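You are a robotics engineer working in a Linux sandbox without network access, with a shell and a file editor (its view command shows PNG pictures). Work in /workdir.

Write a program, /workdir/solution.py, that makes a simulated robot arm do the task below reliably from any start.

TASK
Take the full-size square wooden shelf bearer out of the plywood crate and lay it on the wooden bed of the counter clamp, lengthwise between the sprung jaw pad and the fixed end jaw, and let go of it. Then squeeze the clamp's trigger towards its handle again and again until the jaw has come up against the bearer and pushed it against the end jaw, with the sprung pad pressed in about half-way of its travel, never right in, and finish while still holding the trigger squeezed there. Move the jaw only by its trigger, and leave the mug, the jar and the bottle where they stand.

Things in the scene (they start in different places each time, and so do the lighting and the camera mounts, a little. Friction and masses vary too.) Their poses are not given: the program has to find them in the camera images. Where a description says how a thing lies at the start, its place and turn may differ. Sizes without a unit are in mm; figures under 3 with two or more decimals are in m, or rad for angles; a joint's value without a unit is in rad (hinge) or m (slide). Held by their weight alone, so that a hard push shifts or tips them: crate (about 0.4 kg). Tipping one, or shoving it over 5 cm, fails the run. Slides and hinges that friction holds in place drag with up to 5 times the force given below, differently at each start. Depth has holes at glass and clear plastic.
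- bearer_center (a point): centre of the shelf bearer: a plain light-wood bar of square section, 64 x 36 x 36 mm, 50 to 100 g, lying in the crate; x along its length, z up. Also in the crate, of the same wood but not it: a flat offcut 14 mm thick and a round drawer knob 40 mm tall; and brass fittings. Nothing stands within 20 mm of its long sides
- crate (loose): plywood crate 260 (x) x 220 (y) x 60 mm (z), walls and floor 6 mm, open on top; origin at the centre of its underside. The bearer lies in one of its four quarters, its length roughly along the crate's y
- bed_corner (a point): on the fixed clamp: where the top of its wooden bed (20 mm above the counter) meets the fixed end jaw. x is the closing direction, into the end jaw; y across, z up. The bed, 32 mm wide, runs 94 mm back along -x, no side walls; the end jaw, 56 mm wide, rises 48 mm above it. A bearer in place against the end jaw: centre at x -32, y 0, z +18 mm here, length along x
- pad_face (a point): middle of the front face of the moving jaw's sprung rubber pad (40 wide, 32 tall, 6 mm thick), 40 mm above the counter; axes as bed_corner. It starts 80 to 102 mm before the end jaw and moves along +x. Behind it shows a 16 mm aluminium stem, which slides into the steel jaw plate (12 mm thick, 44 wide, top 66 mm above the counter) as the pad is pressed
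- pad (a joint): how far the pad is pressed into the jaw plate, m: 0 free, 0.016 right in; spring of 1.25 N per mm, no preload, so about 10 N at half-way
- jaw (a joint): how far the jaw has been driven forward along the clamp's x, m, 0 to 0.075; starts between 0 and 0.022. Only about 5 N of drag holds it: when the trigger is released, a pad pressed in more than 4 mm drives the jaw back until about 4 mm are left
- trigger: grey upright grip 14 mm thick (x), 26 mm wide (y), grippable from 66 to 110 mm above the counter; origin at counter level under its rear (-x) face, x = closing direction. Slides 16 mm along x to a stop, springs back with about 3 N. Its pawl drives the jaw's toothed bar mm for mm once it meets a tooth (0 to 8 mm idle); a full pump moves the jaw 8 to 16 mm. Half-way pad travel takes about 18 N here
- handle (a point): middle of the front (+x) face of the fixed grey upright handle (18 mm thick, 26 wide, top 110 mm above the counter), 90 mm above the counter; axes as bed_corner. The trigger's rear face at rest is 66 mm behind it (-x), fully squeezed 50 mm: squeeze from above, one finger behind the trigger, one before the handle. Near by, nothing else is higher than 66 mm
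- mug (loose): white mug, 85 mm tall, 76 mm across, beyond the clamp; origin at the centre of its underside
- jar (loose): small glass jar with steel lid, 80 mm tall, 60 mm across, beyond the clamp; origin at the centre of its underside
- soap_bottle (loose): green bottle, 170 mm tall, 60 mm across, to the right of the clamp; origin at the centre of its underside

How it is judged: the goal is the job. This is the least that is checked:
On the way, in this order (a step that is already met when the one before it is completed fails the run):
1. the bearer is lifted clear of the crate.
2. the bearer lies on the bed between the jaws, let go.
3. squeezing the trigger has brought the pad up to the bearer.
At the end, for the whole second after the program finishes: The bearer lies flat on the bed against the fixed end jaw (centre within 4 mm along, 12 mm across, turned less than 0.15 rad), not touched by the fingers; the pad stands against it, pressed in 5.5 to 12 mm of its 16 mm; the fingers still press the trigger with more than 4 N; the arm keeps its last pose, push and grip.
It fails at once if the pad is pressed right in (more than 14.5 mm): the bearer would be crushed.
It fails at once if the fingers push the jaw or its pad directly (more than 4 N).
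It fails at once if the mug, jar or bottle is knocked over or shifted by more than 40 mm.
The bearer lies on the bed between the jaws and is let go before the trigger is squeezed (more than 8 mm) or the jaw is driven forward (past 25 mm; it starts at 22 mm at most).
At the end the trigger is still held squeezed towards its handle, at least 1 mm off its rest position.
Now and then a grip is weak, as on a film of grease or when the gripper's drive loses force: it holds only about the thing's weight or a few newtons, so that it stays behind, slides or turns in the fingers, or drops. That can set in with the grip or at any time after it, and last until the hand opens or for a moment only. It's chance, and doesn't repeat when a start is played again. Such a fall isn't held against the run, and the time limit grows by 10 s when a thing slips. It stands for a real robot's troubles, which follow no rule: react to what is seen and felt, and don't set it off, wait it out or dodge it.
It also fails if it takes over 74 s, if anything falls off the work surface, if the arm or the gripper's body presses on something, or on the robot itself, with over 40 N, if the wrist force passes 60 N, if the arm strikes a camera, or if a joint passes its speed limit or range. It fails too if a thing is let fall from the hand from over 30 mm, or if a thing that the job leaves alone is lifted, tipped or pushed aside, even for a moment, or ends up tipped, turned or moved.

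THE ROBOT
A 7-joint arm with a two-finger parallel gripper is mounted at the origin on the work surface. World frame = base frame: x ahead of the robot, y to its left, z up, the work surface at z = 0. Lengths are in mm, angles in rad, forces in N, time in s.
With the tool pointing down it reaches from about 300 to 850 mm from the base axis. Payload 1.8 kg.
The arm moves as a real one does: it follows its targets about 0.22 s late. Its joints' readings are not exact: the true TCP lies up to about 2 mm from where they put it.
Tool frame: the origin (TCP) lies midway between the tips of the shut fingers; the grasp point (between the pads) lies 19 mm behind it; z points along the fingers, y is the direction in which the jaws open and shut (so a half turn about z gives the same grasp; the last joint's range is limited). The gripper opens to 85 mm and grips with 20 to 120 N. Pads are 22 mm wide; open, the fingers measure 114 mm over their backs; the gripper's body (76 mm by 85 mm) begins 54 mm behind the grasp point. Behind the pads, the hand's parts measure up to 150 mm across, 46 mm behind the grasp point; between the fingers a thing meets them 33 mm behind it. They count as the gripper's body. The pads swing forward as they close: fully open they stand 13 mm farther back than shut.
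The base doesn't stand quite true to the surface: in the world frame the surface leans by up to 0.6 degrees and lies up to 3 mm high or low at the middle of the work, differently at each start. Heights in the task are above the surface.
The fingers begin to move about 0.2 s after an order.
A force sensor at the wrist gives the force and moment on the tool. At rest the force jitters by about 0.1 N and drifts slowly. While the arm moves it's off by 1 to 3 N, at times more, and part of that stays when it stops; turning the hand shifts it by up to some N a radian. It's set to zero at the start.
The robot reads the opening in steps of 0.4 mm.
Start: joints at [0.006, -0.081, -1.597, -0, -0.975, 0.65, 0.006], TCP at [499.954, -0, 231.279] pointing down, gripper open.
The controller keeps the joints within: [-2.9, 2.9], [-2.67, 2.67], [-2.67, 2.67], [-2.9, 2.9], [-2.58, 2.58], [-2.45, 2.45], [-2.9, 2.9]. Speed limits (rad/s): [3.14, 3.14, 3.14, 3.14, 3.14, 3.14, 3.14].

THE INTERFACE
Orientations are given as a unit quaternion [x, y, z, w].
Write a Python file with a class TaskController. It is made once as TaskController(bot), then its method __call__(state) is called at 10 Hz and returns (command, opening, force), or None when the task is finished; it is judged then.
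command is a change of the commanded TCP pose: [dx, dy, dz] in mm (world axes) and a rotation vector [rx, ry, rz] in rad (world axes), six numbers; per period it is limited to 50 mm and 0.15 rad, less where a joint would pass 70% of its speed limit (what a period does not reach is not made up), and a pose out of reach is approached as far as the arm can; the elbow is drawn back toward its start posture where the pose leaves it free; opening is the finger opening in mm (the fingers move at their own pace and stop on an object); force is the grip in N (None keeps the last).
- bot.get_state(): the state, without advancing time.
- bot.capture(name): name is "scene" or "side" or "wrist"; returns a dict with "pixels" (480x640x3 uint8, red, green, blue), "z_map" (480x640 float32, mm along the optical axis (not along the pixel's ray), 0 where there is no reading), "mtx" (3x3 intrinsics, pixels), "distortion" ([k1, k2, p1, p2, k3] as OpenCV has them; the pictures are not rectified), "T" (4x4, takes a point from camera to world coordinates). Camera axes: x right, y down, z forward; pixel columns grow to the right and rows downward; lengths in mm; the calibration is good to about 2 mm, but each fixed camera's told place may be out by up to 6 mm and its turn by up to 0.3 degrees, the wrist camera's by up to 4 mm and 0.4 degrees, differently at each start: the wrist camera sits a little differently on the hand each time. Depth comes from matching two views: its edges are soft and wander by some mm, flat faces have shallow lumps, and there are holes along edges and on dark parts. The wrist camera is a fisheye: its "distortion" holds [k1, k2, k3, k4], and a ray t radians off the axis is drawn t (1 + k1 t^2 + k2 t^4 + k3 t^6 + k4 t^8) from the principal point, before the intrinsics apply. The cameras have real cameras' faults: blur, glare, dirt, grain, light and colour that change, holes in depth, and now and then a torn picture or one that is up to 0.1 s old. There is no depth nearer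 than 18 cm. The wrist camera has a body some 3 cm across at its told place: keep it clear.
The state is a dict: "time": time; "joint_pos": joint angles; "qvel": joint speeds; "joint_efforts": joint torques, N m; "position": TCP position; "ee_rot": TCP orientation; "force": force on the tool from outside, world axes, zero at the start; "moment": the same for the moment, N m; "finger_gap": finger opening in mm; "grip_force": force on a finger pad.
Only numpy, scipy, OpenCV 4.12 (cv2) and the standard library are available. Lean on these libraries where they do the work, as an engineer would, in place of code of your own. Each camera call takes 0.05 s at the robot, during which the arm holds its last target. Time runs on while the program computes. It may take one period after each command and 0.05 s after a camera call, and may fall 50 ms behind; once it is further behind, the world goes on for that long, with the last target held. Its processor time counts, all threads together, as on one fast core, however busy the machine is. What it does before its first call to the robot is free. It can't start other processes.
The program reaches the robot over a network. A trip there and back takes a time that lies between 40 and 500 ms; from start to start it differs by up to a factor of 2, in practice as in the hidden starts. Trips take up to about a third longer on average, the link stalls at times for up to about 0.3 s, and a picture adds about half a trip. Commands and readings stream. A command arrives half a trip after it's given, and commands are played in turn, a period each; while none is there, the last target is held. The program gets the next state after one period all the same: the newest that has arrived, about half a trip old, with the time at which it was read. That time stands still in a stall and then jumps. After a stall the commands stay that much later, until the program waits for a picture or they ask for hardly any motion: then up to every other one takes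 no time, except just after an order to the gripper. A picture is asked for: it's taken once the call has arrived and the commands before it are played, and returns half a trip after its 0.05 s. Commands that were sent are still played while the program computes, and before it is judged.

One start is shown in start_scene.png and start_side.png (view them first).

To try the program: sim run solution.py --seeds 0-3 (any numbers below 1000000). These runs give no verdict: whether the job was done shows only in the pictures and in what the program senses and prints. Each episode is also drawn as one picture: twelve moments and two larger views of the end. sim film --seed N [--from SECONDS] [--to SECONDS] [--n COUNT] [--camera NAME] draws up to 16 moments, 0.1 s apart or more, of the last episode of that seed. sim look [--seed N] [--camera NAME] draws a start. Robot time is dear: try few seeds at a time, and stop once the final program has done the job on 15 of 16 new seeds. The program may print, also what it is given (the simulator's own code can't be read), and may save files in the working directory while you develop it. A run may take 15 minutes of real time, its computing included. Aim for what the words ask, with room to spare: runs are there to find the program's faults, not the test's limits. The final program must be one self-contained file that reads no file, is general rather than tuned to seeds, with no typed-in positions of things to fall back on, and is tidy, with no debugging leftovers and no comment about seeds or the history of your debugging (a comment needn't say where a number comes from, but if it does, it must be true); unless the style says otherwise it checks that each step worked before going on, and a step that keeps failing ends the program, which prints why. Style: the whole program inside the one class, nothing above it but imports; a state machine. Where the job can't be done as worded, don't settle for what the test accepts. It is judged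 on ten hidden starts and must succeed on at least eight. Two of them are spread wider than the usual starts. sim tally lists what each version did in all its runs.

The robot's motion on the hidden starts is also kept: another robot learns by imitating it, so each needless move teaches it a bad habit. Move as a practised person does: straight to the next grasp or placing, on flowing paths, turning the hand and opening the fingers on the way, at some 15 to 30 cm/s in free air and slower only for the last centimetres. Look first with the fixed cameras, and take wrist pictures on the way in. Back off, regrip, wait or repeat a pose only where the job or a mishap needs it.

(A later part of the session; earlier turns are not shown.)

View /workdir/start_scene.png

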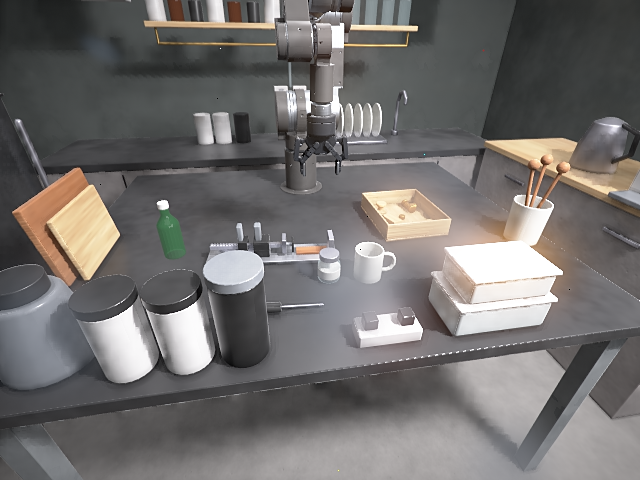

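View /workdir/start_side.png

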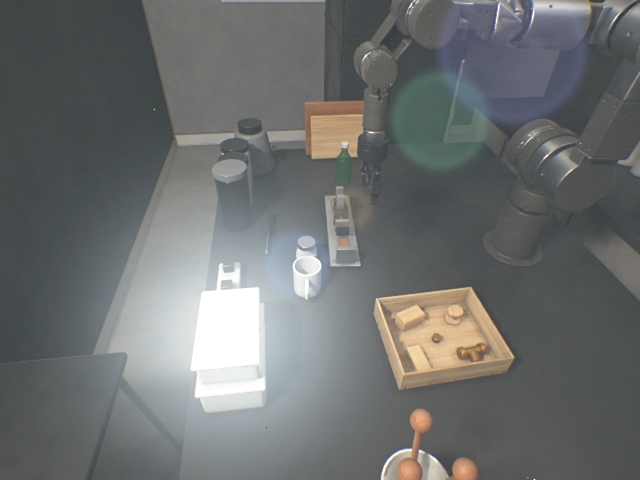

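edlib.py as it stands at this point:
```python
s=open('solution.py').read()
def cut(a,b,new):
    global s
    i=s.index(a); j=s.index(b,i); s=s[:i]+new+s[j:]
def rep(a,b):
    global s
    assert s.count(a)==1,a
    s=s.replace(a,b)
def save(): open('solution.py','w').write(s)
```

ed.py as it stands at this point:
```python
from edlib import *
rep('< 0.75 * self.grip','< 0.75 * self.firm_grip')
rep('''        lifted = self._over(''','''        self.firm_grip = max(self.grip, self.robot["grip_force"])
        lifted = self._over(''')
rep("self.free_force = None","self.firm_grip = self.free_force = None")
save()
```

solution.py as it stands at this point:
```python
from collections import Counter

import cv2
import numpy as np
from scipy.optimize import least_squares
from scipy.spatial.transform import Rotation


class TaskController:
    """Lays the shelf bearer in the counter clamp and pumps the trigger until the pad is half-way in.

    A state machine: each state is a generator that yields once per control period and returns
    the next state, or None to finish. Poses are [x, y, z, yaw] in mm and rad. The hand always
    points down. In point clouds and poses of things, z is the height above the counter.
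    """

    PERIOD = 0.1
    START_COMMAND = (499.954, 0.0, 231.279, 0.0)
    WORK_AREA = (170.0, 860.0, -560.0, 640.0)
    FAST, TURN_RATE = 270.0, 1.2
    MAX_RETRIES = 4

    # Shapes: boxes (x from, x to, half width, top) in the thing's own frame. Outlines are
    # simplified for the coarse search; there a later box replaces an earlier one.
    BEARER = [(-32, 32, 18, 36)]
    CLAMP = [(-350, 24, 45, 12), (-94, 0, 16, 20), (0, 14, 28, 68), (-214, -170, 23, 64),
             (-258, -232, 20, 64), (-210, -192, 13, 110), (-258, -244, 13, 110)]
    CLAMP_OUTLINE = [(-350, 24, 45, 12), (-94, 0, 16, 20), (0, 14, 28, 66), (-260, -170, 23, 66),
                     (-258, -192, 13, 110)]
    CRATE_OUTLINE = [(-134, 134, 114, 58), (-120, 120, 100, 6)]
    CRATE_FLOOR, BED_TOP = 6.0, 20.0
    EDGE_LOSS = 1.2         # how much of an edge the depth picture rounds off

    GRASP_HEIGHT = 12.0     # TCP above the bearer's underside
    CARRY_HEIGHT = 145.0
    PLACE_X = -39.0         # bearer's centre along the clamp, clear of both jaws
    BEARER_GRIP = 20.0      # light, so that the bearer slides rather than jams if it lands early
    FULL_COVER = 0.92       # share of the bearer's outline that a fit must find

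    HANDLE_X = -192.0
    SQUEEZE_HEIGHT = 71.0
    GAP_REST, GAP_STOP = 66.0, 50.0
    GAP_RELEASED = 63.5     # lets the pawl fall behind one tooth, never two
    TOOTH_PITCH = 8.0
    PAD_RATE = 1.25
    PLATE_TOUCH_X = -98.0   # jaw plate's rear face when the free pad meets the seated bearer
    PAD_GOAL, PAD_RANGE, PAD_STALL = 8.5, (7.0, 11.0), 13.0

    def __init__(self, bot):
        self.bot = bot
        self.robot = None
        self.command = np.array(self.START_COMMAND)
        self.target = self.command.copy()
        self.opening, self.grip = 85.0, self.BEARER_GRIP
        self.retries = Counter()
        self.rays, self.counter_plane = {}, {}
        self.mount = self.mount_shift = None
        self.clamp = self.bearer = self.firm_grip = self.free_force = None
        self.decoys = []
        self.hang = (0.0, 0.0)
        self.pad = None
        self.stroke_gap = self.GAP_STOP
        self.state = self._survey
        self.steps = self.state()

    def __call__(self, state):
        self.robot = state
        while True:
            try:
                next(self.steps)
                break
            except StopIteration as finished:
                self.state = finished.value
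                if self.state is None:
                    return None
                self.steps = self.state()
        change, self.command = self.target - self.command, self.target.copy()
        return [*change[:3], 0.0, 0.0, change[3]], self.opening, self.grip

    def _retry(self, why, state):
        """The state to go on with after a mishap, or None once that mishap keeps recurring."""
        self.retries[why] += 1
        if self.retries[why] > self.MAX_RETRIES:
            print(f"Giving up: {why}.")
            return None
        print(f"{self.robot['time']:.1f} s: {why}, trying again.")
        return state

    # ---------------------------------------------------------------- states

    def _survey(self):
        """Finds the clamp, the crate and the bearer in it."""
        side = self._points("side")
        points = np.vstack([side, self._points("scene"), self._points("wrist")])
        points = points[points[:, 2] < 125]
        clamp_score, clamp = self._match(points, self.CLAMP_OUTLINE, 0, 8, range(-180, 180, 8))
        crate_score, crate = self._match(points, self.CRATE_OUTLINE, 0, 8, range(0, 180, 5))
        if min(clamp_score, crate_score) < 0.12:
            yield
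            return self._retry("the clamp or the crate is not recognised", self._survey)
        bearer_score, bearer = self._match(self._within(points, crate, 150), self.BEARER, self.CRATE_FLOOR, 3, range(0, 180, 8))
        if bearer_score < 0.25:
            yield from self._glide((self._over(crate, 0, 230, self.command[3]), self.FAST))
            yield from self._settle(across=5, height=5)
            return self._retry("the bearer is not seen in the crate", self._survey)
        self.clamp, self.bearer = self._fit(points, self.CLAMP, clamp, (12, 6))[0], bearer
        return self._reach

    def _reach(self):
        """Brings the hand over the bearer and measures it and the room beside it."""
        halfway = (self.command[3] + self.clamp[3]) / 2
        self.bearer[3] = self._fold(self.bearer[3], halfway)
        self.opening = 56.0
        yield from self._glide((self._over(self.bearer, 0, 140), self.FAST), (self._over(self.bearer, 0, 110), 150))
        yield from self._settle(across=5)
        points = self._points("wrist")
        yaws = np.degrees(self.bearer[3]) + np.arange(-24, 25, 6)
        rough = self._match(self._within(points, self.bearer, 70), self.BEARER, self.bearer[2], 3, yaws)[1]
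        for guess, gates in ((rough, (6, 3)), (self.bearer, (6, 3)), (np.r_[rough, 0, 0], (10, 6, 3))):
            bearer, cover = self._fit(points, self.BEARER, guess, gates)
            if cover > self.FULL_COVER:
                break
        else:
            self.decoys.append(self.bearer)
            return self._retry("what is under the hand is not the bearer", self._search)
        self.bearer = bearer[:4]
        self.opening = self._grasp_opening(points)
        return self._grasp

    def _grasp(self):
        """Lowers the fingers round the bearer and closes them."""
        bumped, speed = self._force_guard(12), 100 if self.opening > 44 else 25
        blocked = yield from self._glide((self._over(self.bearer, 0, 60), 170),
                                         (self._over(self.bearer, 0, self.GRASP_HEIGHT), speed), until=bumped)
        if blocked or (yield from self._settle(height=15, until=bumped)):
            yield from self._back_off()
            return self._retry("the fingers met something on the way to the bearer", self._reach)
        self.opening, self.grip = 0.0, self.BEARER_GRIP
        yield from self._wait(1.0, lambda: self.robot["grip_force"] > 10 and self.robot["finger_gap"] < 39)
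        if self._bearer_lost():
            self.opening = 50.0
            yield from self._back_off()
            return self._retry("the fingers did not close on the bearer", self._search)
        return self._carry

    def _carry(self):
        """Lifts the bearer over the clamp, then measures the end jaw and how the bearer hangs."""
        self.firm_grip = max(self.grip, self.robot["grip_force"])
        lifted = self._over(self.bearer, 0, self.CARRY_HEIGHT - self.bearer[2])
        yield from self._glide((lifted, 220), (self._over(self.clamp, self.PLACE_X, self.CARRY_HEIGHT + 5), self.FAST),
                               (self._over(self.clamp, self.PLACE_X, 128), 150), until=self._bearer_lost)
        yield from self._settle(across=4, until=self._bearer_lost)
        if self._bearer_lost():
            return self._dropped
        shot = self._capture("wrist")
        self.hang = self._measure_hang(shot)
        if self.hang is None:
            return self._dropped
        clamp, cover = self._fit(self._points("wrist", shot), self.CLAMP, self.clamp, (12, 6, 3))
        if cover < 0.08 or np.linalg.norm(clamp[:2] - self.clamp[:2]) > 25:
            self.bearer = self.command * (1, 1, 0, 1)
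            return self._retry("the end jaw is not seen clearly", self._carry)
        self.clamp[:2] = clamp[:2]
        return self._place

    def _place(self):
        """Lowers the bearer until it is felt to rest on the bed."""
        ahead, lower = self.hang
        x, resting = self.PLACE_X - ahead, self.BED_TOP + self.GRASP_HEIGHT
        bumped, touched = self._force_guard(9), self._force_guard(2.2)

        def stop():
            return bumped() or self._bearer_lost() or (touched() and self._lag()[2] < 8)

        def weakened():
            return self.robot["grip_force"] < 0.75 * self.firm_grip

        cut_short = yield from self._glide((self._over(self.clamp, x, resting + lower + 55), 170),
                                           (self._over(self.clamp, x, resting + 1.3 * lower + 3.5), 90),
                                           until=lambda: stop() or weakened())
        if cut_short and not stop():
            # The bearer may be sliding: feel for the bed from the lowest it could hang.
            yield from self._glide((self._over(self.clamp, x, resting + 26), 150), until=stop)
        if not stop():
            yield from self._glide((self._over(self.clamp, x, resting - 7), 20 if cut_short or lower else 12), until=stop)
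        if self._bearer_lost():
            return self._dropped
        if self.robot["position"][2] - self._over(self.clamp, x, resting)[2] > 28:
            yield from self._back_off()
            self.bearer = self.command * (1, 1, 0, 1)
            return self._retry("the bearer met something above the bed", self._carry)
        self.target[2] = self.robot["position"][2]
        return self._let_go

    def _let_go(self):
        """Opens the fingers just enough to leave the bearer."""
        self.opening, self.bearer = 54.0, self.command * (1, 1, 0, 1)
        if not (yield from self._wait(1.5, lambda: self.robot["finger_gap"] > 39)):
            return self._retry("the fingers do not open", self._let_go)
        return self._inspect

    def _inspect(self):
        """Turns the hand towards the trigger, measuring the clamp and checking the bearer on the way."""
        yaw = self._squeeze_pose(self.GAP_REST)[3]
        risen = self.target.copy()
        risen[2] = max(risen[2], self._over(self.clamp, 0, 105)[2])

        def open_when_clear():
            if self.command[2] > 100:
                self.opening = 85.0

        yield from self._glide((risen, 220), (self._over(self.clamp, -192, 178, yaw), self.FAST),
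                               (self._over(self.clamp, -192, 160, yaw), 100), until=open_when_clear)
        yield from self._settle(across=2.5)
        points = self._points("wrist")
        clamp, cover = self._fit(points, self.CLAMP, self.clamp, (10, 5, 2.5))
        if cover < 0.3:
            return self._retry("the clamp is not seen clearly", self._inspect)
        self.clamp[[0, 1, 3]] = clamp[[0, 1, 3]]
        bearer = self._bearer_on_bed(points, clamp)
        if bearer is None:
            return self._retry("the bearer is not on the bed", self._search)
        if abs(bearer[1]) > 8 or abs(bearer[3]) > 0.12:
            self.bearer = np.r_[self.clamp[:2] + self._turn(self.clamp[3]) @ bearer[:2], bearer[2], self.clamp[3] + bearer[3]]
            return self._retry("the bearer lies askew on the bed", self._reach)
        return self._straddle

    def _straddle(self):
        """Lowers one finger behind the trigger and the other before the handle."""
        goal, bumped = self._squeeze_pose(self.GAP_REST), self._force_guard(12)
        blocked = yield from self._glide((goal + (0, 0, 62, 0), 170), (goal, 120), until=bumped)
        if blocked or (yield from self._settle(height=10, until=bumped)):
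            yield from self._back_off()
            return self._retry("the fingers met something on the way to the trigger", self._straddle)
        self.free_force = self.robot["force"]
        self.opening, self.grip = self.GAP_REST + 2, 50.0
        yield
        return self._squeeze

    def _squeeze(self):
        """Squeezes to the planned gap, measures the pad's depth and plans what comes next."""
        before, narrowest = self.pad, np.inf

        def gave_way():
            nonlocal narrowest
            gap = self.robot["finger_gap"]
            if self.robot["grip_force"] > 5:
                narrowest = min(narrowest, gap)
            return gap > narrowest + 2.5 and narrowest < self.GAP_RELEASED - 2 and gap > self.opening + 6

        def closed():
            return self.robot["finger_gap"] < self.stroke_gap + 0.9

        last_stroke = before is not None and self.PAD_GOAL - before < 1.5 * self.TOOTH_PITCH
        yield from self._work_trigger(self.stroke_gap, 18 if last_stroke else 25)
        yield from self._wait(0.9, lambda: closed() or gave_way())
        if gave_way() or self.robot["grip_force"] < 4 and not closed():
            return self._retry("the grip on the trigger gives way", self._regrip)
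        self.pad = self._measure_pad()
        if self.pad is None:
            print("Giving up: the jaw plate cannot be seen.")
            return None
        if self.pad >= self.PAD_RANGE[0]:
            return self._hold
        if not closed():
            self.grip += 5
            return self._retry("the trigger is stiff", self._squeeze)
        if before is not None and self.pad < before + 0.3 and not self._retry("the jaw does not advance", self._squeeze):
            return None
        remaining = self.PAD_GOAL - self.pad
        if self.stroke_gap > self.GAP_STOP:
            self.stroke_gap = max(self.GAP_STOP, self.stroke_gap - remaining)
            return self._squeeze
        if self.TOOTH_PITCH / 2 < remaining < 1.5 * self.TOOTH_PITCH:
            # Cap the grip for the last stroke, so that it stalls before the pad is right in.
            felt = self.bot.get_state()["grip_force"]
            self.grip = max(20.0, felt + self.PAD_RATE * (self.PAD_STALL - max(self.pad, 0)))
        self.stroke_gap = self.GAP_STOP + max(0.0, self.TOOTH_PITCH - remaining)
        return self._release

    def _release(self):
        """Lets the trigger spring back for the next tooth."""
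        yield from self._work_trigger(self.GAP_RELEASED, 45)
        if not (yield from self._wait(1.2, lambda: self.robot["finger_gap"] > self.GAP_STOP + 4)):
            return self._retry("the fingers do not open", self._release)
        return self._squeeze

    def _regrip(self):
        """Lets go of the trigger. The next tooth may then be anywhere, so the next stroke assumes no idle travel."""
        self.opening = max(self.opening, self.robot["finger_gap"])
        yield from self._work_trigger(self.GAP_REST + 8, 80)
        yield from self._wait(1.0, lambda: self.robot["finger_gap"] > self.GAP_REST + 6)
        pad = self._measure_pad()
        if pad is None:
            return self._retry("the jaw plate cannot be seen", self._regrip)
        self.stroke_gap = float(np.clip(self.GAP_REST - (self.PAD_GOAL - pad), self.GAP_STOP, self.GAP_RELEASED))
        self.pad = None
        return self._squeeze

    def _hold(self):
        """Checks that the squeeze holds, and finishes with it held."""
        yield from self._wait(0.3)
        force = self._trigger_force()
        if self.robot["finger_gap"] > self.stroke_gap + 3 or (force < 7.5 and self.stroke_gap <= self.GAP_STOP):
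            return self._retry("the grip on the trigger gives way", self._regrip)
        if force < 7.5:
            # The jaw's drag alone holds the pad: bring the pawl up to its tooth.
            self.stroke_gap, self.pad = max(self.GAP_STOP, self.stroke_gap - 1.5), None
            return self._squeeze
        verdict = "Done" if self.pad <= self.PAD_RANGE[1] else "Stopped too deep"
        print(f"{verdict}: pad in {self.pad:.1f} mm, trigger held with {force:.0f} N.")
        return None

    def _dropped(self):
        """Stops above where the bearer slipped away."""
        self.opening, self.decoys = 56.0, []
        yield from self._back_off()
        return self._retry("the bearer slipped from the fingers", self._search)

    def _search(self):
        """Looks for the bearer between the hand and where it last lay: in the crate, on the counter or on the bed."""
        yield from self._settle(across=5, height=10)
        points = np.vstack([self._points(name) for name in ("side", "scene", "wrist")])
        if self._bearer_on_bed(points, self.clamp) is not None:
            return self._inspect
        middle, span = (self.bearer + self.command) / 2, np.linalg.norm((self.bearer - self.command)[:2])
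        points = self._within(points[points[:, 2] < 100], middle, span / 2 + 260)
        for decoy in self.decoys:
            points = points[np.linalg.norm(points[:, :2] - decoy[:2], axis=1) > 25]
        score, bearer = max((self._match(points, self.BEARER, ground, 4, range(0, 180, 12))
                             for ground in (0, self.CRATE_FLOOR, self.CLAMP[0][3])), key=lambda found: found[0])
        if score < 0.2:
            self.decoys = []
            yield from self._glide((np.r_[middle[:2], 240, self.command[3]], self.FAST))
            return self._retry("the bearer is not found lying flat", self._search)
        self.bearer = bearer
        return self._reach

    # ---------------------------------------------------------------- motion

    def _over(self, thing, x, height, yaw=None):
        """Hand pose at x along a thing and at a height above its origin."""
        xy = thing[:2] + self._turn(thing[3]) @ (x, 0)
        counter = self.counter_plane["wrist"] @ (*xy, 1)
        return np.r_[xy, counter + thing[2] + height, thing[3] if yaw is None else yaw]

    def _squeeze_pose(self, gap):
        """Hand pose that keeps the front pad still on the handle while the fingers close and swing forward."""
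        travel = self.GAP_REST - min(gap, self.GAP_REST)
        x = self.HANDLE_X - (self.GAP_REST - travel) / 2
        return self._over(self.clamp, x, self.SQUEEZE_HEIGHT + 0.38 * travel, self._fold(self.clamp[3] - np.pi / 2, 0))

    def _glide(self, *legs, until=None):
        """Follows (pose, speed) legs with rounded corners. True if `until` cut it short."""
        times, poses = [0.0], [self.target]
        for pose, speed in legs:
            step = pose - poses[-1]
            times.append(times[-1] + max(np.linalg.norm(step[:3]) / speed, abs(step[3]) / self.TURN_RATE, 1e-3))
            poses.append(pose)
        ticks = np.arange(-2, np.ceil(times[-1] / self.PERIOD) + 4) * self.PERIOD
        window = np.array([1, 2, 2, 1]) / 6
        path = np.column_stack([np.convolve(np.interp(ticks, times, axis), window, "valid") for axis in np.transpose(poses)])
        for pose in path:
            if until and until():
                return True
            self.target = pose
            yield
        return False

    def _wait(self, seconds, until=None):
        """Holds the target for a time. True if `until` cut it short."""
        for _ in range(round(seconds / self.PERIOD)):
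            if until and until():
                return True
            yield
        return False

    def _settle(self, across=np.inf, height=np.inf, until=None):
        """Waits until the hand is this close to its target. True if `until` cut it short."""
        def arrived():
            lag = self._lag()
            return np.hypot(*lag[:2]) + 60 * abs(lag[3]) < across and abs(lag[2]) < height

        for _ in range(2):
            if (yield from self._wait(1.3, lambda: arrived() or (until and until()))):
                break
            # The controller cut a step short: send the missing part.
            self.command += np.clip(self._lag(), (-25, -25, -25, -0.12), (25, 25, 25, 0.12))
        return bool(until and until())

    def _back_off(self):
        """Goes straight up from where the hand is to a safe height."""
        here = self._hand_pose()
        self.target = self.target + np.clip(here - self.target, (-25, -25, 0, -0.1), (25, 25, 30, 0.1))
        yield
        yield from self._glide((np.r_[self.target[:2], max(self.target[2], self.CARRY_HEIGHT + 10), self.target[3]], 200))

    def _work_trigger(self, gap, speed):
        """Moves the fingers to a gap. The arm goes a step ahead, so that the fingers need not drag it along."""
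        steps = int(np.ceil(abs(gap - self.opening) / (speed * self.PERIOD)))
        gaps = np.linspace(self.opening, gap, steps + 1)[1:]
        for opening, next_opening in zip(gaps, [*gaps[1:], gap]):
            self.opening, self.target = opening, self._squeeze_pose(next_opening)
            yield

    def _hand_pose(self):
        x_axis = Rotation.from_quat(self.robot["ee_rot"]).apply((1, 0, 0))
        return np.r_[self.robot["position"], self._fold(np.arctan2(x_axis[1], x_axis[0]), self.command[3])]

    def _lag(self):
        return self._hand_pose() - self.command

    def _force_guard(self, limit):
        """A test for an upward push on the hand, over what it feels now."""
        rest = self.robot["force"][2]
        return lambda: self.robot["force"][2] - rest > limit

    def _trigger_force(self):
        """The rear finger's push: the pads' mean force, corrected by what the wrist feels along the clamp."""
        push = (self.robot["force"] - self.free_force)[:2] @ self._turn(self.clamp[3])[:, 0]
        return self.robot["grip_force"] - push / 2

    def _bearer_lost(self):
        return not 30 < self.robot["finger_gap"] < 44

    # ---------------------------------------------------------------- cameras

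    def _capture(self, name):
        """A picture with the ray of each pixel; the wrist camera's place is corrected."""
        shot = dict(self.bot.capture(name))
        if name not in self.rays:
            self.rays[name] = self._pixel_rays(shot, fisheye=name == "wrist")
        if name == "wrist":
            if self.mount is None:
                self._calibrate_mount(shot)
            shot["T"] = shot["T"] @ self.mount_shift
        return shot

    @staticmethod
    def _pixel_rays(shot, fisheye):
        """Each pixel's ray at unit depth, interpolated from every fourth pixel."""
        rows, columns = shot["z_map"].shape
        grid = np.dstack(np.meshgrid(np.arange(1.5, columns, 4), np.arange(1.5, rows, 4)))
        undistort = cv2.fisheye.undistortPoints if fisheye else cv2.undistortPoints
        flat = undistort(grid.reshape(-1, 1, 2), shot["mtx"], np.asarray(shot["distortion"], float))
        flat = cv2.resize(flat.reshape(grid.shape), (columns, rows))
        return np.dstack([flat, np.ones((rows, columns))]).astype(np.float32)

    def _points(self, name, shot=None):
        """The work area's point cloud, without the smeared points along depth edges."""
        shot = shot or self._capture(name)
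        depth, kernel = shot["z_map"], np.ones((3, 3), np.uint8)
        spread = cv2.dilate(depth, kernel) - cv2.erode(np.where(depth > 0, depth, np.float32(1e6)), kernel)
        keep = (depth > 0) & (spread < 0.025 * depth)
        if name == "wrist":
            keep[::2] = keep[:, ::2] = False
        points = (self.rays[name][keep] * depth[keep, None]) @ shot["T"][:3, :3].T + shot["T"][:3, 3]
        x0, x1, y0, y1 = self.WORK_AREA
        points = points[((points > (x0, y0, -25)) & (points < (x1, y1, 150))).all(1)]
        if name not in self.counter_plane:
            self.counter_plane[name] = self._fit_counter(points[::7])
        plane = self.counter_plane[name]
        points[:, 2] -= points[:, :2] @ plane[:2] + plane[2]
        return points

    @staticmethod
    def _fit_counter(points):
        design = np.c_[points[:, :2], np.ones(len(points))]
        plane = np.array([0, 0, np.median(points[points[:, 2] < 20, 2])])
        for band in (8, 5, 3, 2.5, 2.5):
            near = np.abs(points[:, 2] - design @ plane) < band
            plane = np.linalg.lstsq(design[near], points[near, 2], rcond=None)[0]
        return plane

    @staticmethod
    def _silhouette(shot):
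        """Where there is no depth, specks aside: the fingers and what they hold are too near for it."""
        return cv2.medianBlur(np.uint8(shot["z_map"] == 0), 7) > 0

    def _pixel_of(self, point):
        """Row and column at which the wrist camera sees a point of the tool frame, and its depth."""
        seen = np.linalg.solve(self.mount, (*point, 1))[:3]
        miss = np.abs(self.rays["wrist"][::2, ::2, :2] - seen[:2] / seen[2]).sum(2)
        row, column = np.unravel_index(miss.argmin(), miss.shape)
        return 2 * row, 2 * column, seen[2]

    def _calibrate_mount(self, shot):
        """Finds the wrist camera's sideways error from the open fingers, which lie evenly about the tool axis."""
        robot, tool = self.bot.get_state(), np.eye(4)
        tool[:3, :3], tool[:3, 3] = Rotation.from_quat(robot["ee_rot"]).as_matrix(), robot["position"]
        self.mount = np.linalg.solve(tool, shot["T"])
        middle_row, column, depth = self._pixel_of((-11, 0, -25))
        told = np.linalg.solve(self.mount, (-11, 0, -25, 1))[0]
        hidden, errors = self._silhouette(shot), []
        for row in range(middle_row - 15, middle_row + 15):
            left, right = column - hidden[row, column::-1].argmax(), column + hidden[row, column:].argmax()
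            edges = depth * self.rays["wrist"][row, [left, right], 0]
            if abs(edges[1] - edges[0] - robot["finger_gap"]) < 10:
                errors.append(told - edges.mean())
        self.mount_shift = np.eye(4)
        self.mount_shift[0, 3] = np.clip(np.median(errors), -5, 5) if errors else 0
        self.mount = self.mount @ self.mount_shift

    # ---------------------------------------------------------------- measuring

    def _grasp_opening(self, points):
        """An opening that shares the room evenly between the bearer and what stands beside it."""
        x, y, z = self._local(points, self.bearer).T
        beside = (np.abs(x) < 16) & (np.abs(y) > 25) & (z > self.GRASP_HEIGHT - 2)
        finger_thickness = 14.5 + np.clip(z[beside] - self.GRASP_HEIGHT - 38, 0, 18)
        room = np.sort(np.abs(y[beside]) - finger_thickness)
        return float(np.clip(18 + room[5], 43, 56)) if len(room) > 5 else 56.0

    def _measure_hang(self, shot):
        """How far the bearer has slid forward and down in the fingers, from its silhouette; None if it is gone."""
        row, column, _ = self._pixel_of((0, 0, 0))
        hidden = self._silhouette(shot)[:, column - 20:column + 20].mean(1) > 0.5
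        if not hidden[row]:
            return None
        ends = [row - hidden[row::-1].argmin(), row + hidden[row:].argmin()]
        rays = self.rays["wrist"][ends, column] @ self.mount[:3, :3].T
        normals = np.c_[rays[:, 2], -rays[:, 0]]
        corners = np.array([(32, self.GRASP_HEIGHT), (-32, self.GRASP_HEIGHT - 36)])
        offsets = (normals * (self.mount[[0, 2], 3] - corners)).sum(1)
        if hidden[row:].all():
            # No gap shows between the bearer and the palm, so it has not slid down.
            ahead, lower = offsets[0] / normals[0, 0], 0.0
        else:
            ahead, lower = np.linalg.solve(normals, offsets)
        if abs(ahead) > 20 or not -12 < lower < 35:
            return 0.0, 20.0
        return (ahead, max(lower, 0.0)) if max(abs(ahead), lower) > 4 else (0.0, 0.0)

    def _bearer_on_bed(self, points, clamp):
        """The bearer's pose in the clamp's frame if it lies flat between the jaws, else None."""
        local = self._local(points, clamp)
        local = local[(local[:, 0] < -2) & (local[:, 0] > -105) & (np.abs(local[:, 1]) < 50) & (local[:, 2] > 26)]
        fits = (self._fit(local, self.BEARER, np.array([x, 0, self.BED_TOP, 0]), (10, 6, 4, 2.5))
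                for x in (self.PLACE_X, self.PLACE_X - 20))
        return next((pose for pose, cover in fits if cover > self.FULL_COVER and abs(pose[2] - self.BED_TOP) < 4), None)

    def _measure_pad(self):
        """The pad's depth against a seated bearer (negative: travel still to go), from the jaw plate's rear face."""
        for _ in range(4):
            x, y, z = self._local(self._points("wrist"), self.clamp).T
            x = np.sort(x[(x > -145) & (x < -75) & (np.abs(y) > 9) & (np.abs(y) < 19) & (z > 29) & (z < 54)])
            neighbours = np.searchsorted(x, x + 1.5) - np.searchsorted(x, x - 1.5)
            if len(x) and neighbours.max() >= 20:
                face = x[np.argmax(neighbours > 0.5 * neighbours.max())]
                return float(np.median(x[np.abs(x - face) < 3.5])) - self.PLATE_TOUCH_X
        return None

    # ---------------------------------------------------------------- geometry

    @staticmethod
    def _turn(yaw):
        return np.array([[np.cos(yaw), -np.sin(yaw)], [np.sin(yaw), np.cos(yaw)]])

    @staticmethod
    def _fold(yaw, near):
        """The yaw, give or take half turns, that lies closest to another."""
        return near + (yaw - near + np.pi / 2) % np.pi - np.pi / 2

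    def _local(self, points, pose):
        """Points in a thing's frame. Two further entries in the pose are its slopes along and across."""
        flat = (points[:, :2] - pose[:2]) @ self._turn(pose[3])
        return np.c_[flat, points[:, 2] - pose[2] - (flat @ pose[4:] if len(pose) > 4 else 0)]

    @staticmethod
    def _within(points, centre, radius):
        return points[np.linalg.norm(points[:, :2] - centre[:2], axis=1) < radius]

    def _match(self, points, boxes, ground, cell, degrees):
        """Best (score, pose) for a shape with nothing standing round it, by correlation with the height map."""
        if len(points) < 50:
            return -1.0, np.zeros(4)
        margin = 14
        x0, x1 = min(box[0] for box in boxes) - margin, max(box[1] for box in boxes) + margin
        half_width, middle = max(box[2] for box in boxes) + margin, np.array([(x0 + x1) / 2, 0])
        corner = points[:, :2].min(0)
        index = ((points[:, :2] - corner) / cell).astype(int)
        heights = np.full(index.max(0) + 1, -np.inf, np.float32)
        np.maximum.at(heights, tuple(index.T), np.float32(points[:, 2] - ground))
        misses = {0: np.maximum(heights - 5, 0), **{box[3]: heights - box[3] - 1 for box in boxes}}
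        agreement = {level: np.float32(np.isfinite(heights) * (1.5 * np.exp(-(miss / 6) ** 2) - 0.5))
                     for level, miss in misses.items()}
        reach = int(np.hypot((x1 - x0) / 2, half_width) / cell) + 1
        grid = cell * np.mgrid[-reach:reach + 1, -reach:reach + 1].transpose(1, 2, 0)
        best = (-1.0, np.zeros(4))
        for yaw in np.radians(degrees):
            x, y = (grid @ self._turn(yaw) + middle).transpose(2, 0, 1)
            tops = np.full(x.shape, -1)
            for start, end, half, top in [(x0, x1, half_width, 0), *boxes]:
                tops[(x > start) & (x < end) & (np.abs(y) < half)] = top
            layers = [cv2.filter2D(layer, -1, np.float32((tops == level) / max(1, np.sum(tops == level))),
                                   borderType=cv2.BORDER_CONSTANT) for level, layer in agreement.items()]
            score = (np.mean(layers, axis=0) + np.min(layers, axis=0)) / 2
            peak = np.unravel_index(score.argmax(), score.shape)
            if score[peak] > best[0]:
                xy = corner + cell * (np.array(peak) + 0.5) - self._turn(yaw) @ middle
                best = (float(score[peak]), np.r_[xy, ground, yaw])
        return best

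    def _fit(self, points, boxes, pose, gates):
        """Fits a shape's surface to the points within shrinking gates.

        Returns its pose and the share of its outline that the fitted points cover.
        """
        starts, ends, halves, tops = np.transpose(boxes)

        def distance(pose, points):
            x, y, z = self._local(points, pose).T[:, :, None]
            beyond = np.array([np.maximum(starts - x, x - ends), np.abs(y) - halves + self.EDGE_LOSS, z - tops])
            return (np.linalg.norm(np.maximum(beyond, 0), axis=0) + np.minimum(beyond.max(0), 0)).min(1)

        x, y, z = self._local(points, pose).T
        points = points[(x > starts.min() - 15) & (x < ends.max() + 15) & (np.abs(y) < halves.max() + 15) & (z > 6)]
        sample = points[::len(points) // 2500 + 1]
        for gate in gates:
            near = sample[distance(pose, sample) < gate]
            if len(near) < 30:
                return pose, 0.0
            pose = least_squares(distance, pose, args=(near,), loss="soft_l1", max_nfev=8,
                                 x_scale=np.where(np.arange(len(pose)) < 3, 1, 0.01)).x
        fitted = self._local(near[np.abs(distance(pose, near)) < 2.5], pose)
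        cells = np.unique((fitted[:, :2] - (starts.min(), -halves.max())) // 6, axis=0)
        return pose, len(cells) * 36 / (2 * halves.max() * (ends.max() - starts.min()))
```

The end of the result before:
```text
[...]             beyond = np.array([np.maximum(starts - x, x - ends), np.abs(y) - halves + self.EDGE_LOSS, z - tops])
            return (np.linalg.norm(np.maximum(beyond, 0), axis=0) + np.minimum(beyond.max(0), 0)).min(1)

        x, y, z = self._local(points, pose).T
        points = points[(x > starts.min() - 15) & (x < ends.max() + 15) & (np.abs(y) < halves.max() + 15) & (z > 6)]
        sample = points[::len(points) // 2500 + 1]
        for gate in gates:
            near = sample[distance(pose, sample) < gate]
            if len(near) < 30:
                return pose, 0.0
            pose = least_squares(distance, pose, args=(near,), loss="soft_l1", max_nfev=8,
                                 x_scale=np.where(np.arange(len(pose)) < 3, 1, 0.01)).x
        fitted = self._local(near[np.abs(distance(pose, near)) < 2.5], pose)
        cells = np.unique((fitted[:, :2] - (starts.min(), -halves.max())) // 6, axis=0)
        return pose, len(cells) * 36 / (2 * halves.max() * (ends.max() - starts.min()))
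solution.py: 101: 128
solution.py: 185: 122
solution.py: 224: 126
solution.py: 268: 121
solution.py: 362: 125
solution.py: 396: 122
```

```bash
cd /workdir; cat > ed.py <<'E'
from edlib import *
rep('''        side = self._points("side")
        points = np.vstack([side, self._points("scene"), self._points("wrist")])
        points = points[points[:, 2] < 125]
''','''        points = self._all_points(below=125)
''')
rep('''        points = np.vstack([self._points(name) for name in ("side", "scene", "wrist")])
''','''        points = self._all_points(below=100)
''')
rep("self._within(points[points[:, 2] < 100], middle","self._within(points, middle")
rep('''    @staticmethod
    def _fit_counter(points):
''','''    def _all_points(self, below):
        """The three cameras' points up to a height."""
        points = np.vstack([self._points(name) for name in ("side", "scene", "wrist")])
        return points[points[:, 2] < below]

    @staticmethod
    def _fit_counter(points):
        """The counter's plane, z = (a, b, c) . (x, y, 1), as one camera sees it."""
''')
rep('''        bearer_score, bearer = self._match(self._within(points, crate, 150), self.BEARER''','''        in_crate = self._within(points, crate, 150)
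        bearer_score, bearer = self._match(in_crate, self.BEARER''')
rep('''        if not stop():
            yield from self._glide((self._over(self.clamp, x, resting - 7), 20 if cut_short or lower else 12), until=stop)
''','''        if not stop():
            speed = 20 if cut_short or lower else 12
            yield from self._glide((self._over(self.clamp, x, resting - 7), speed), until=stop)
''')
rep('''            self.bearer = np.r_[self.clamp[:2] + self._turn(self.clamp[3]) @ bearer[:2], bearer[2], self.clamp[3] + bearer[3]]
''','''            xy = clamp[:2] + self._turn(clamp[3]) @ bearer[:2]
            self.bearer = np.r_[xy, bearer[2], clamp[3] + bearer[3]]
''')
rep('''        if before is not None and self.pad < before + 0.3 and not self._retry("the jaw does not advance", self._squeeze):
''','''        stuck = before is not None and self.pad < before + 0.3
        if stuck and self._retry("the jaw does not advance", self._squeeze) is None:
''')
rep('''        return self._over(self.clamp, x, self.SQUEEZE_HEIGHT + 0.38 * travel, self._fold(self.clamp[3] - np.pi / 2, 0))''','''        yaw = self._fold(self.clamp[3] - np.pi / 2, 0)
        return self._over(self.clamp, x, self.SQUEEZE_HEIGHT + self.SWING_RATE * travel, yaw)''')
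rep('''    GAP_REST, GAP_STOP''','''    SWING_RATE = 0.38       # the hand's rise per mm of closing, a little ahead of the pads' forward swing
    GAP_REST, GAP_STOP''')
rep('''        path = np.column_stack([np.convolve(np.interp(ticks, times, axis), window, "valid") for axis in np.transpose(poses)])
        for pose in path:''','''        path = [np.convolve(np.interp(ticks, times, axis), window, "valid") for axis in np.transpose(poses)]
        for pose in np.transpose(path):''')
rep('''        yield from self._glide((np.r_[self.target[:2], max(self.target[2], self.CARRY_HEIGHT + 10), self.target[3]], 200))''','''        rise = max(0.0, self.CARRY_HEIGHT + 10 - self.target[2])
        yield from self._glide((self.target + (0, 0, rise, 0), 200))''')
rep('''return not 30 < self.robot["finger_gap"] < 44''','''return self.robot["finger_gap"] < 30''')
rep('''        if self._bearer_lost():
            self.opening = 50.0''','''        if self._bearer_lost() or self.robot["finger_gap"] > 42:
            self.opening = 56.0''')
rep('''self._wait(0.9, lambda: closed() or gave_way())
        if gave_way() or self.robot["grip_force"] < 4 and not closed():''','''self._wait(1.3, lambda: closed() or gave_way())
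        if gave_way() or (not closed() and self.robot["grip_force"] < 0.7 * self.grip):''')
rep('''        for _ in range(4):
            x, y, z = self._local(self._points("wrist"), self.clamp).T
            x = np.sort(x[(x > -145) & (x < -75) & (np.abs(y) > 9) & (np.abs(y) < 19) & (z > 29) & (z < 54)])
''','''        least, most = (-45, 18) if self.pad is None else (self.pad - 10, self.pad + 19)
        for _ in range(4):
            x, y, z = self._local(self._points("wrist"), self.clamp).T
            x = x - self.PLATE_TOUCH_X
            x = np.sort(x[(x > least) & (x < most) & (np.abs(y) > 9) & (np.abs(y) < 19) & (z > 29) & (z < 54)])
''')
rep("< 3.5])) - self.PLATE_TOUCH_X","< 3.5]))")
rep('''    PAD_RATE = 1.25
''','''    PAD_RATE = 1.25         # N per mm
''')
rep('''    PAD_GOAL, PAD_RANGE, PAD_STALL = 8.5, (7.0, 11.0), 13.0
''','''    PAD_GOAL, PAD_RANGE = 8.5, (7.0, 11.0)
    PAD_STALL = 13.0        # pad depth at which the last stroke's capped grip would stall
''')
rep('''        self.command = np.array(self.START_COMMAND)
        self.target = self.command.copy()
''','''        self.command = np.array(self.START_COMMAND)     # the pose sent so far
        self.target = self.command.copy()               # the pose to send this period
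''')
rep('''        self.hang = (0.0, 0.0)
        self.pad = None
        self.stroke_gap = self.GAP_STOP
''','''        self.hang = (0.0, 0.0)                          # the bearer's slide in the fingers: forward, down
        self.pad = None                                 # the pad's depth after the last stroke
        self.stroke_gap = self.GAP_STOP                 # the finger gap at which the next stroke ends
''')
rep("        self.decoys = []\n        self.hang","        self.decoys = []                                # things that turned out not to be the bearer\n        self.hang")
rep('''        if bearer is None:
            return self._retry("the bearer is not on the bed", self._search)
''','''        if bearer is None:
            return self._retry("the bearer is not on the bed", self._search)
''')
rep('''        return self._straddle

    def _straddle''','''        print(f"Bearer on the bed: {bearer[1]:.1f} mm off its middle, turned {bearer[3]:.2f} rad.")
        return self._straddle

    def _straddle''')
save()
E
python3 ed.py; awk 'length>120{print FILENAME": "FNR": "length}' solution.py; sim run solution.py --seeds 100-107
```

```text
seed 100: ran (21.41 s, 0.47 s of it while the program computed)
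  peaks (forces smoothed over 0.04 s; joint_speed as a share of its limit): {'wrist_N': 24.0, 'joint_speed': 0.45}
  printed:
    Bearer on the bed: -2.1 mm off its middle, turned 0.01 rad.
    Done: pad in 7.7 mm, trigger held with 24 N.
seed 101: ran (23.63 s, 0.48 s of it while the program computed)
  peaks (forces smoothed over 0.04 s; joint_speed as a share of its limit): {'wrist_N': 21.61, 'joint_speed': 0.49}
  printed:
    Bearer on the bed: -3.1 mm off its middle, turned 0.02 rad.
    Done: pad in 7.9 mm, trigger held with 23 N.
seed 102: ran (23.07 s, 0.46 s of it while the program computed)
  peaks (forces smoothed over 0.04 s; joint_speed as a share of its limit): {'wrist_N': 19.84, 'joint_speed': 0.53}
  printed:
    Bearer on the bed: -1.5 mm off its middle, turned -0.00 rad.
    Done: pad in 7.6 mm, trigger held with 25 N.
seed 103: ran (20.13 s, 0.44 s of it while the program computed)
  peaks (forces smoothed over 0.04 s; joint_speed as a share of its limit): {'wrist_N': 26.75, 'joint_speed': 0.33}
  printed:
    Bearer on the bed: -1.4 mm off its middle, turned 0.00 rad.
    Done: pad in 8.0 mm, trigger held with 25 N.
seed 104: ran (20.53 s, 0.45 s of it while the program computed)
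  peaks (forces smoothed over 0.04 s; joint_speed as a share of its limit): {'wrist_N': 18.03, 'joint_speed': 0.52}
  printed:
    Bearer on the bed: -1.8 mm off its middle, turned 0.01 rad.
    Done: pad in 8.1 mm, trigger held with 20 N.
seed 105: ran (22.34 s, 0.47 s of it while the program computed)
  peaks (forces smoothed over 0.04 s; joint_speed as a share of its limit): {'wrist_N': 24.5, 'joint_speed': 0.37}
  printed:
    Bearer on the bed: 0.3 mm off its middle, turned 0.01 rad.
    Done: pad in 8.1 mm, trigger held with 25 N.
seed 106: ran (20.74 s, 0.43 s of it while the program computed)
  peaks (forces smoothed over 0.04 s; joint_speed as a share of its limit): {'wrist_N': 16.47, 'joint_speed': 0.33}
  printed:
    Bearer on the bed: -0.6 mm off its middle, turned 0.01 rad.
    Done: pad in 7.9 mm, trigger held with 20 N.
seed 107: ran (20.38 s, 0.46 s of it while the program computed)
  peaks (forces smoothed over 0.04 s; joint_speed as a share of its limit): {'wrist_N': 24.41, 'joint_speed': 0.47}
  printed:
    Bearer on the bed: 0.5 mm off its middle, turned 0.00 rad.
    Done: pad in 8.0 mm, trigger held with 26 N.
seed 100 drawn, picture: /workdir/pics/film_32_100.png
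seed 101 drawn, picture: /workdir/pics/film_32_101.png
seed 102 drawn, picture: /workdir/pics/film_32_102.png
seed 103 drawn, picture: /workdir/pics/film_32_103.png
seed 104 drawn, picture: /workdir/pics/film_32_104.png
seed 105 drawn, picture: /workdir/pics/film_32_105.png
seed 106 drawn, picture: /workdir/pics/film_32_106.png
seed 107 drawn, picture: /workdir/pics/film_32_107.png
8 run
```

```bash
cd /workdir; sim run solution.py --seeds 108-115 | grep -v drawn; cat > mont.py <<'E'
import cv2,glob,numpy as np
for name,rg in (('a',range(100,108)),('b',range(108,116))):
    ims=[]
    for s in rg:
        im=cv2.imread(sorted(glob.glob(f'pics/film_*_{s}.png'))[-1])[675:]
        t=np.hstack([im[150:370,:600],cv2.resize(im[100:400,680:1150],(345,220))]); cv2.putText(t,str(s),(5,20),0,.7,(0,255,0),2); ims.append(t)
    cv2.imwrite(f'pics/end_{name}.png',np.vstack([np.hstack(ims[i:i+2]) for i in range(0,8,2)]))
E
python3 mont.py; sim tally
```

View /workdir/pics/end_a.png

View /workdir/pics/end_b.png

```text
seed 108: ran (25.22 s, 0.47 s of it while the program computed)
  peaks (forces smoothed over 0.04 s; joint_speed as a share of its limit): {'wrist_N': 17.29, 'joint_speed': 0.38}
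  printed:
    Bearer on the bed: -1.5 mm off its middle, turned -0.00 rad.
    Done: pad in 7.6 mm, trigger held with 25 N.
seed 109: ran (25.28 s, 0.47 s of it while the program computed)
  peaks (forces smoothed over 0.04 s; joint_speed as a share of its limit): {'wrist_N': 16.16, 'joint_speed': 0.48}
  printed:
    Bearer on the bed: -0.8 mm off its middle, turned 0.01 rad.
    Done: pad in 7.8 mm, trigger held with 25 N.
seed 110: ran (22.46 s, 0.48 s of it while the program computed)
  peaks (forces smoothed over 0.04 s; joint_speed as a share of its limit): {'wrist_N': 19.02, 'joint_speed': 0.33}
  printed:
    Bearer on the bed: -0.9 mm off its middle, turned 0.00 rad.
    Done: pad in 7.8 mm, trigger held with 26 N.
seed 111: ran (20.77 s, 0.48 s of it while the program computed)
  peaks (forces smoothed over 0.04 s; joint_speed as a share of its limit): {'wrist_N': 21.69, 'joint_speed': 0.31}
  printed:
    Bearer on the bed: -0.2 mm off its middle, turned -0.00 rad.
    Done: pad in 8.0 mm, trigger held with 25 N.
seed 112: ran (22.69 s, 0.47 s of it while the program computed)
  peaks (forces smoothed over 0.04 s; joint_speed as a share of its limit): {'wrist_N': 17.66, 'joint_speed': 0.56}
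  printed:
    Bearer on the bed: -0.4 mm off its middle, turned 0.01 rad.
    Done: pad in 7.8 mm, trigger held with 19 N.
seed 113: ran (21.72 s, 0.45 s of it while the program computed)
  peaks (forces smoothed over 0.04 s; joint_speed as a share of its limit): {'wrist_N': 22.77, 'joint_speed': 0.34}
  printed:
    Bearer on the bed: -1.1 mm off its middle, turned -0.00 rad.
    Done: pad in 8.3 mm, trigger held with 25 N.
seed 114: ran (23.04 s, 0.47 s of it while the program computed)
  peaks (forces smoothed over 0.04 s; joint_speed as a share of its limit): {'wrist_N': 28.37, 'joint_speed': 0.55}
  printed:
    Bearer on the bed: -1.3 mm off its middle, turned 0.01 rad.
    Done: pad in 8.1 mm, trigger held with 26 N.
seed 115: ran (21.25 s, 0.44 s of it while the program computed)
  peaks (forces smoothed over 0.04 s; joint_speed as a share of its limit): {'wrist_N': 25.37, 'joint_speed': 0.37}
  printed:
    Bearer on the bed: 0.5 mm off its middle, turned 0.02 rad.
    Done: pad in 7.8 mm, trigger held with 25 N.
8 run
version 1, grab.py: 4 runs, on seeds 0-3; peak wrist force 1 N, highest fall 0 mm, largest shift of a thing to be left alone 0 mm
version 2, base.py: 1 runs, on seeds 1; peak wrist force 20 N, highest fall 0 mm, largest shift of a thing to be left alone 0 mm
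version 3, dev.py: 2 runs, on seeds 0-1; peak wrist force 32 N, highest fall 0 mm, largest shift of a thing to be left alone 0 mm
version 4, dev.py: 4 runs, on seeds 0,2-4; peak wrist force 23 N, highest fall 0 mm, largest shift of a thing to be left alone 0 mm
version 5, dev.py: 5 runs, on seeds 0-4; peak wrist force 25 N, highest fall 89 mm, largest shift of a thing to be left alone 0 mm
version 6, dev.py: 5 runs, on seeds 0-4; peak wrist force 61 N, highest fall 74 mm, largest shift of a thing to be left alone 0 mm
version 7, dev.py: 2 runs, on seeds 0-1; peak wrist force 62 N, highest fall 14 mm, largest shift of a thing to be left alone 0 mm
version 8, dev.py: 1 runs, on seeds 0; peak wrist force 22 N, highest fall 19 mm, largest shift of a thing to be left alone 0 mm
version 9, solution.py as it stands: 16 runs, on seeds 100-115; peak wrist force 28 N, highest fall 0 mm, largest shift of a thing to be left alone 0 mm
```

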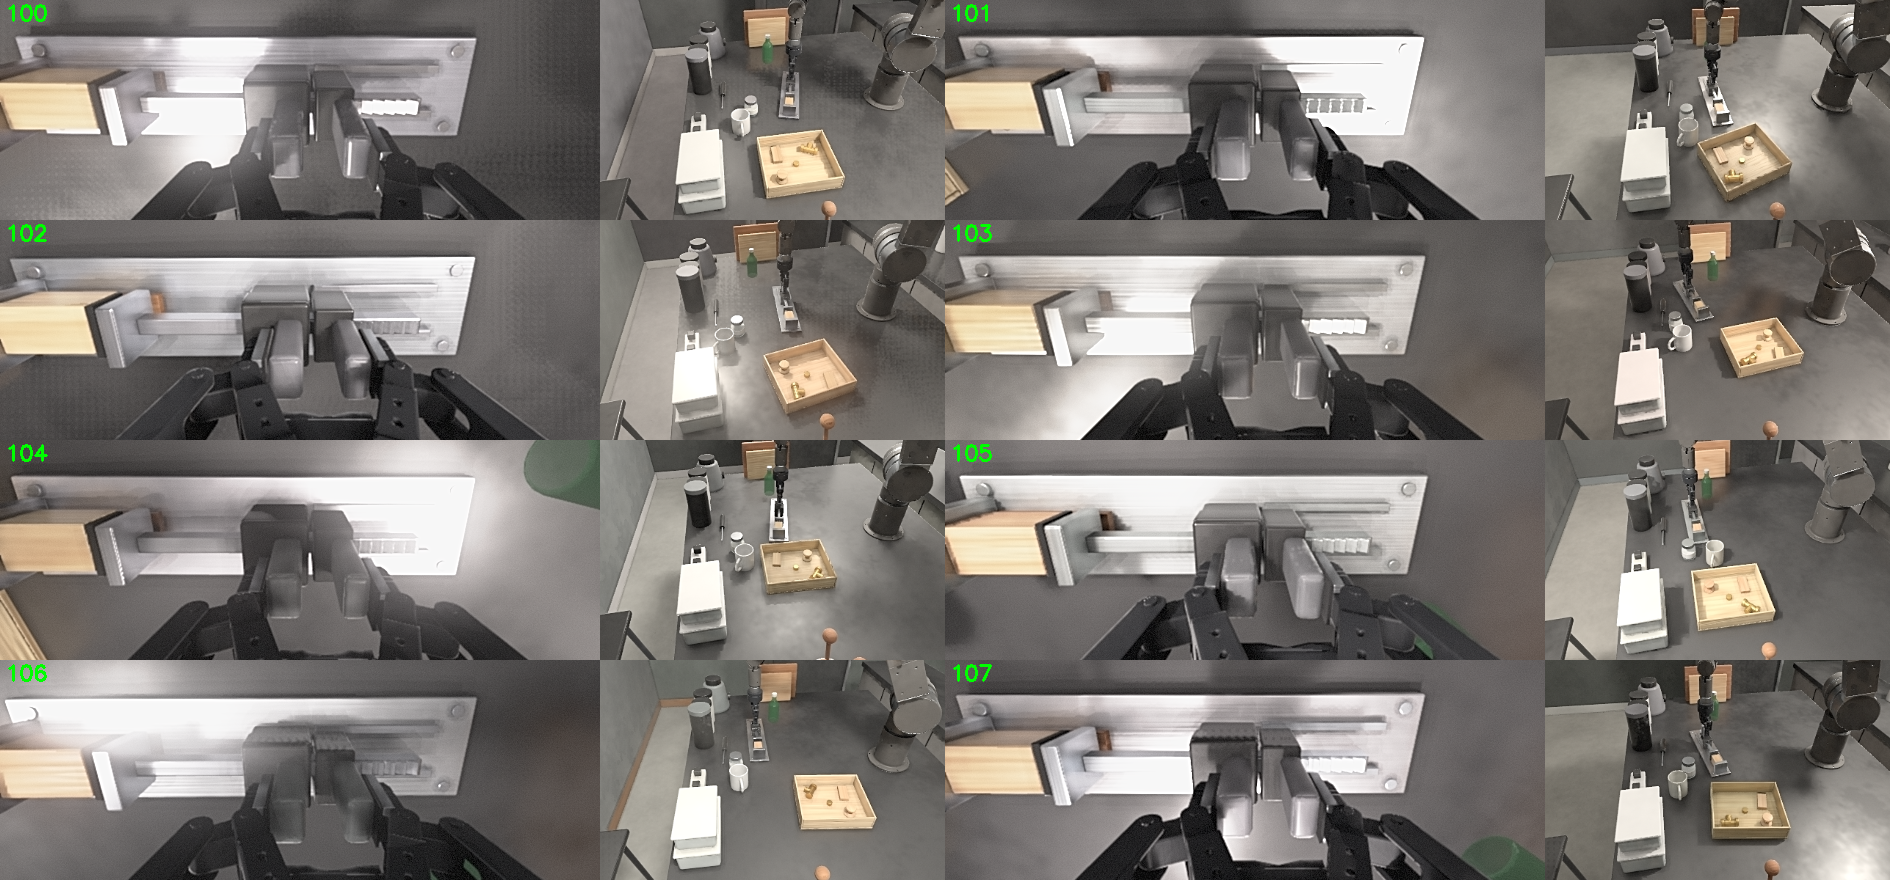

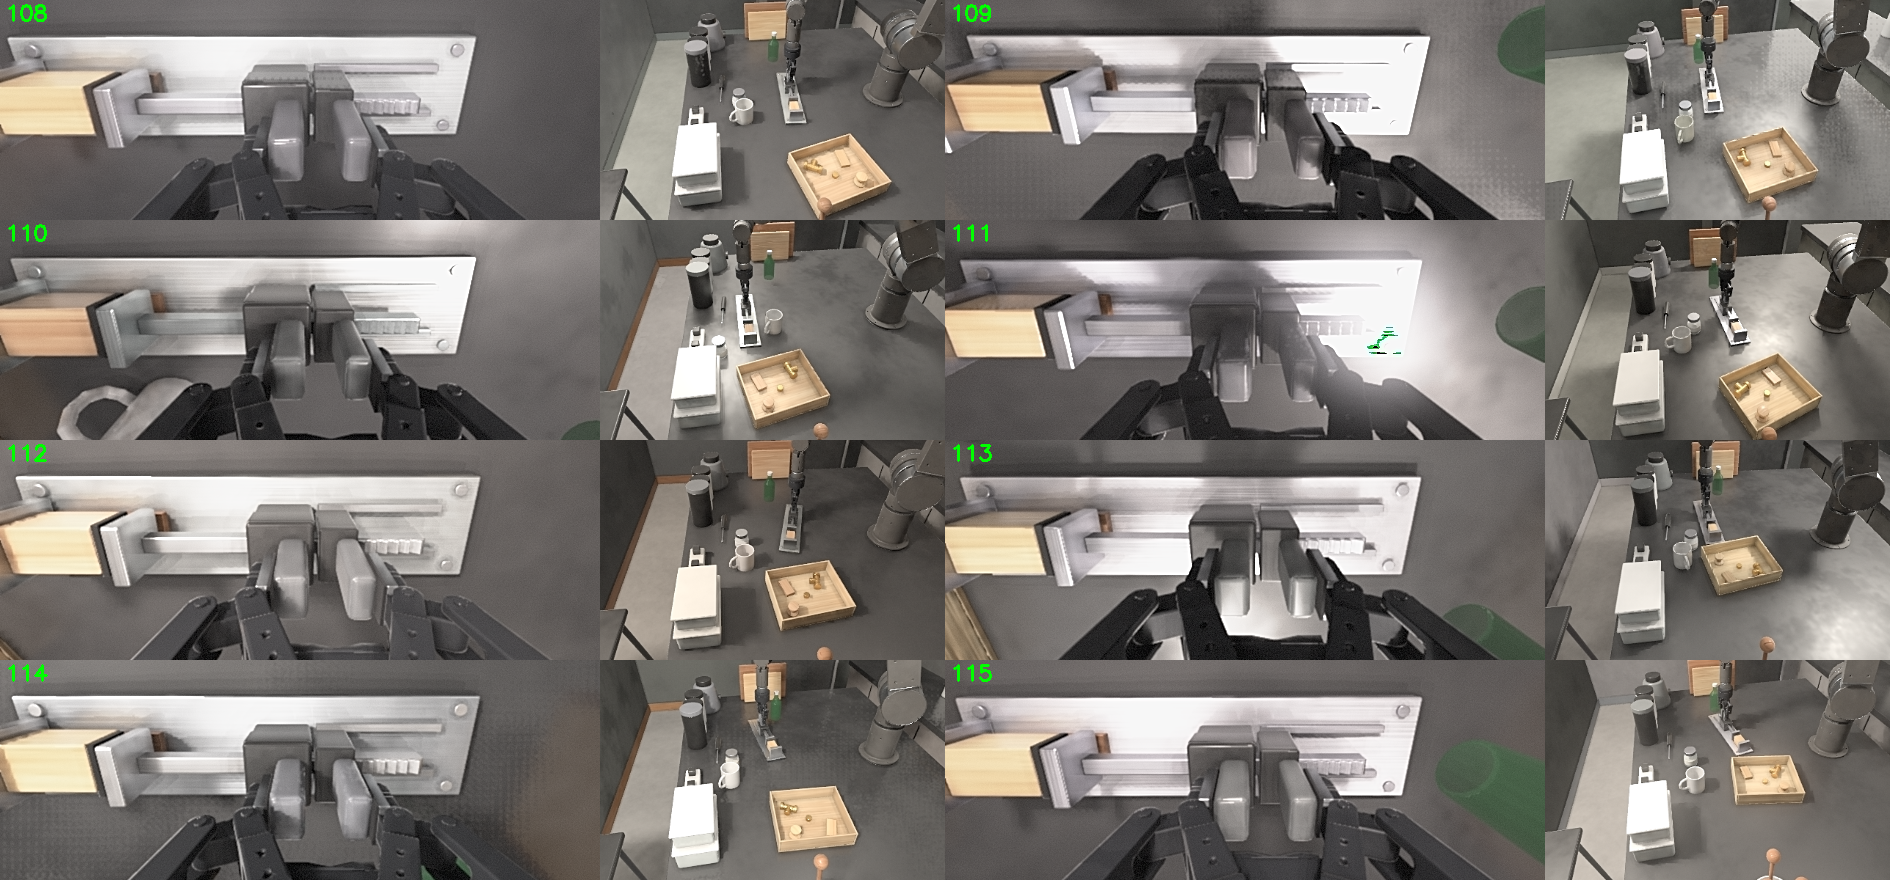

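```bash
cd /workdir; rm -rf tmpv d __pycache__; find . -maxdepth 1 -name '*.py' ! -name solution.py -delete; ls; head -12 solution.py; grep -n -i -E "seed|debug|open\(" solution.py; sim tally | tail -1
```

```text
pics
solution.py
start_scene.png
start_side.png
from collections import Counter

import cv2
import numpy as np
from scipy.optimize import least_squares
from scipy.spatial.transform import Rotation


class TaskController:
    """Lays the shelf bearer in the counter clamp and pumps the trigger until the pad is half-way in.

    A state machine: each state is a generator that yields once per control period and returns
version 9, solution.py as it stands: 16 runs, on seeds 100-115; peak wrist force 28 N, highest fall 0 mm, largest shift of a thing to be left alone 0 mm
```

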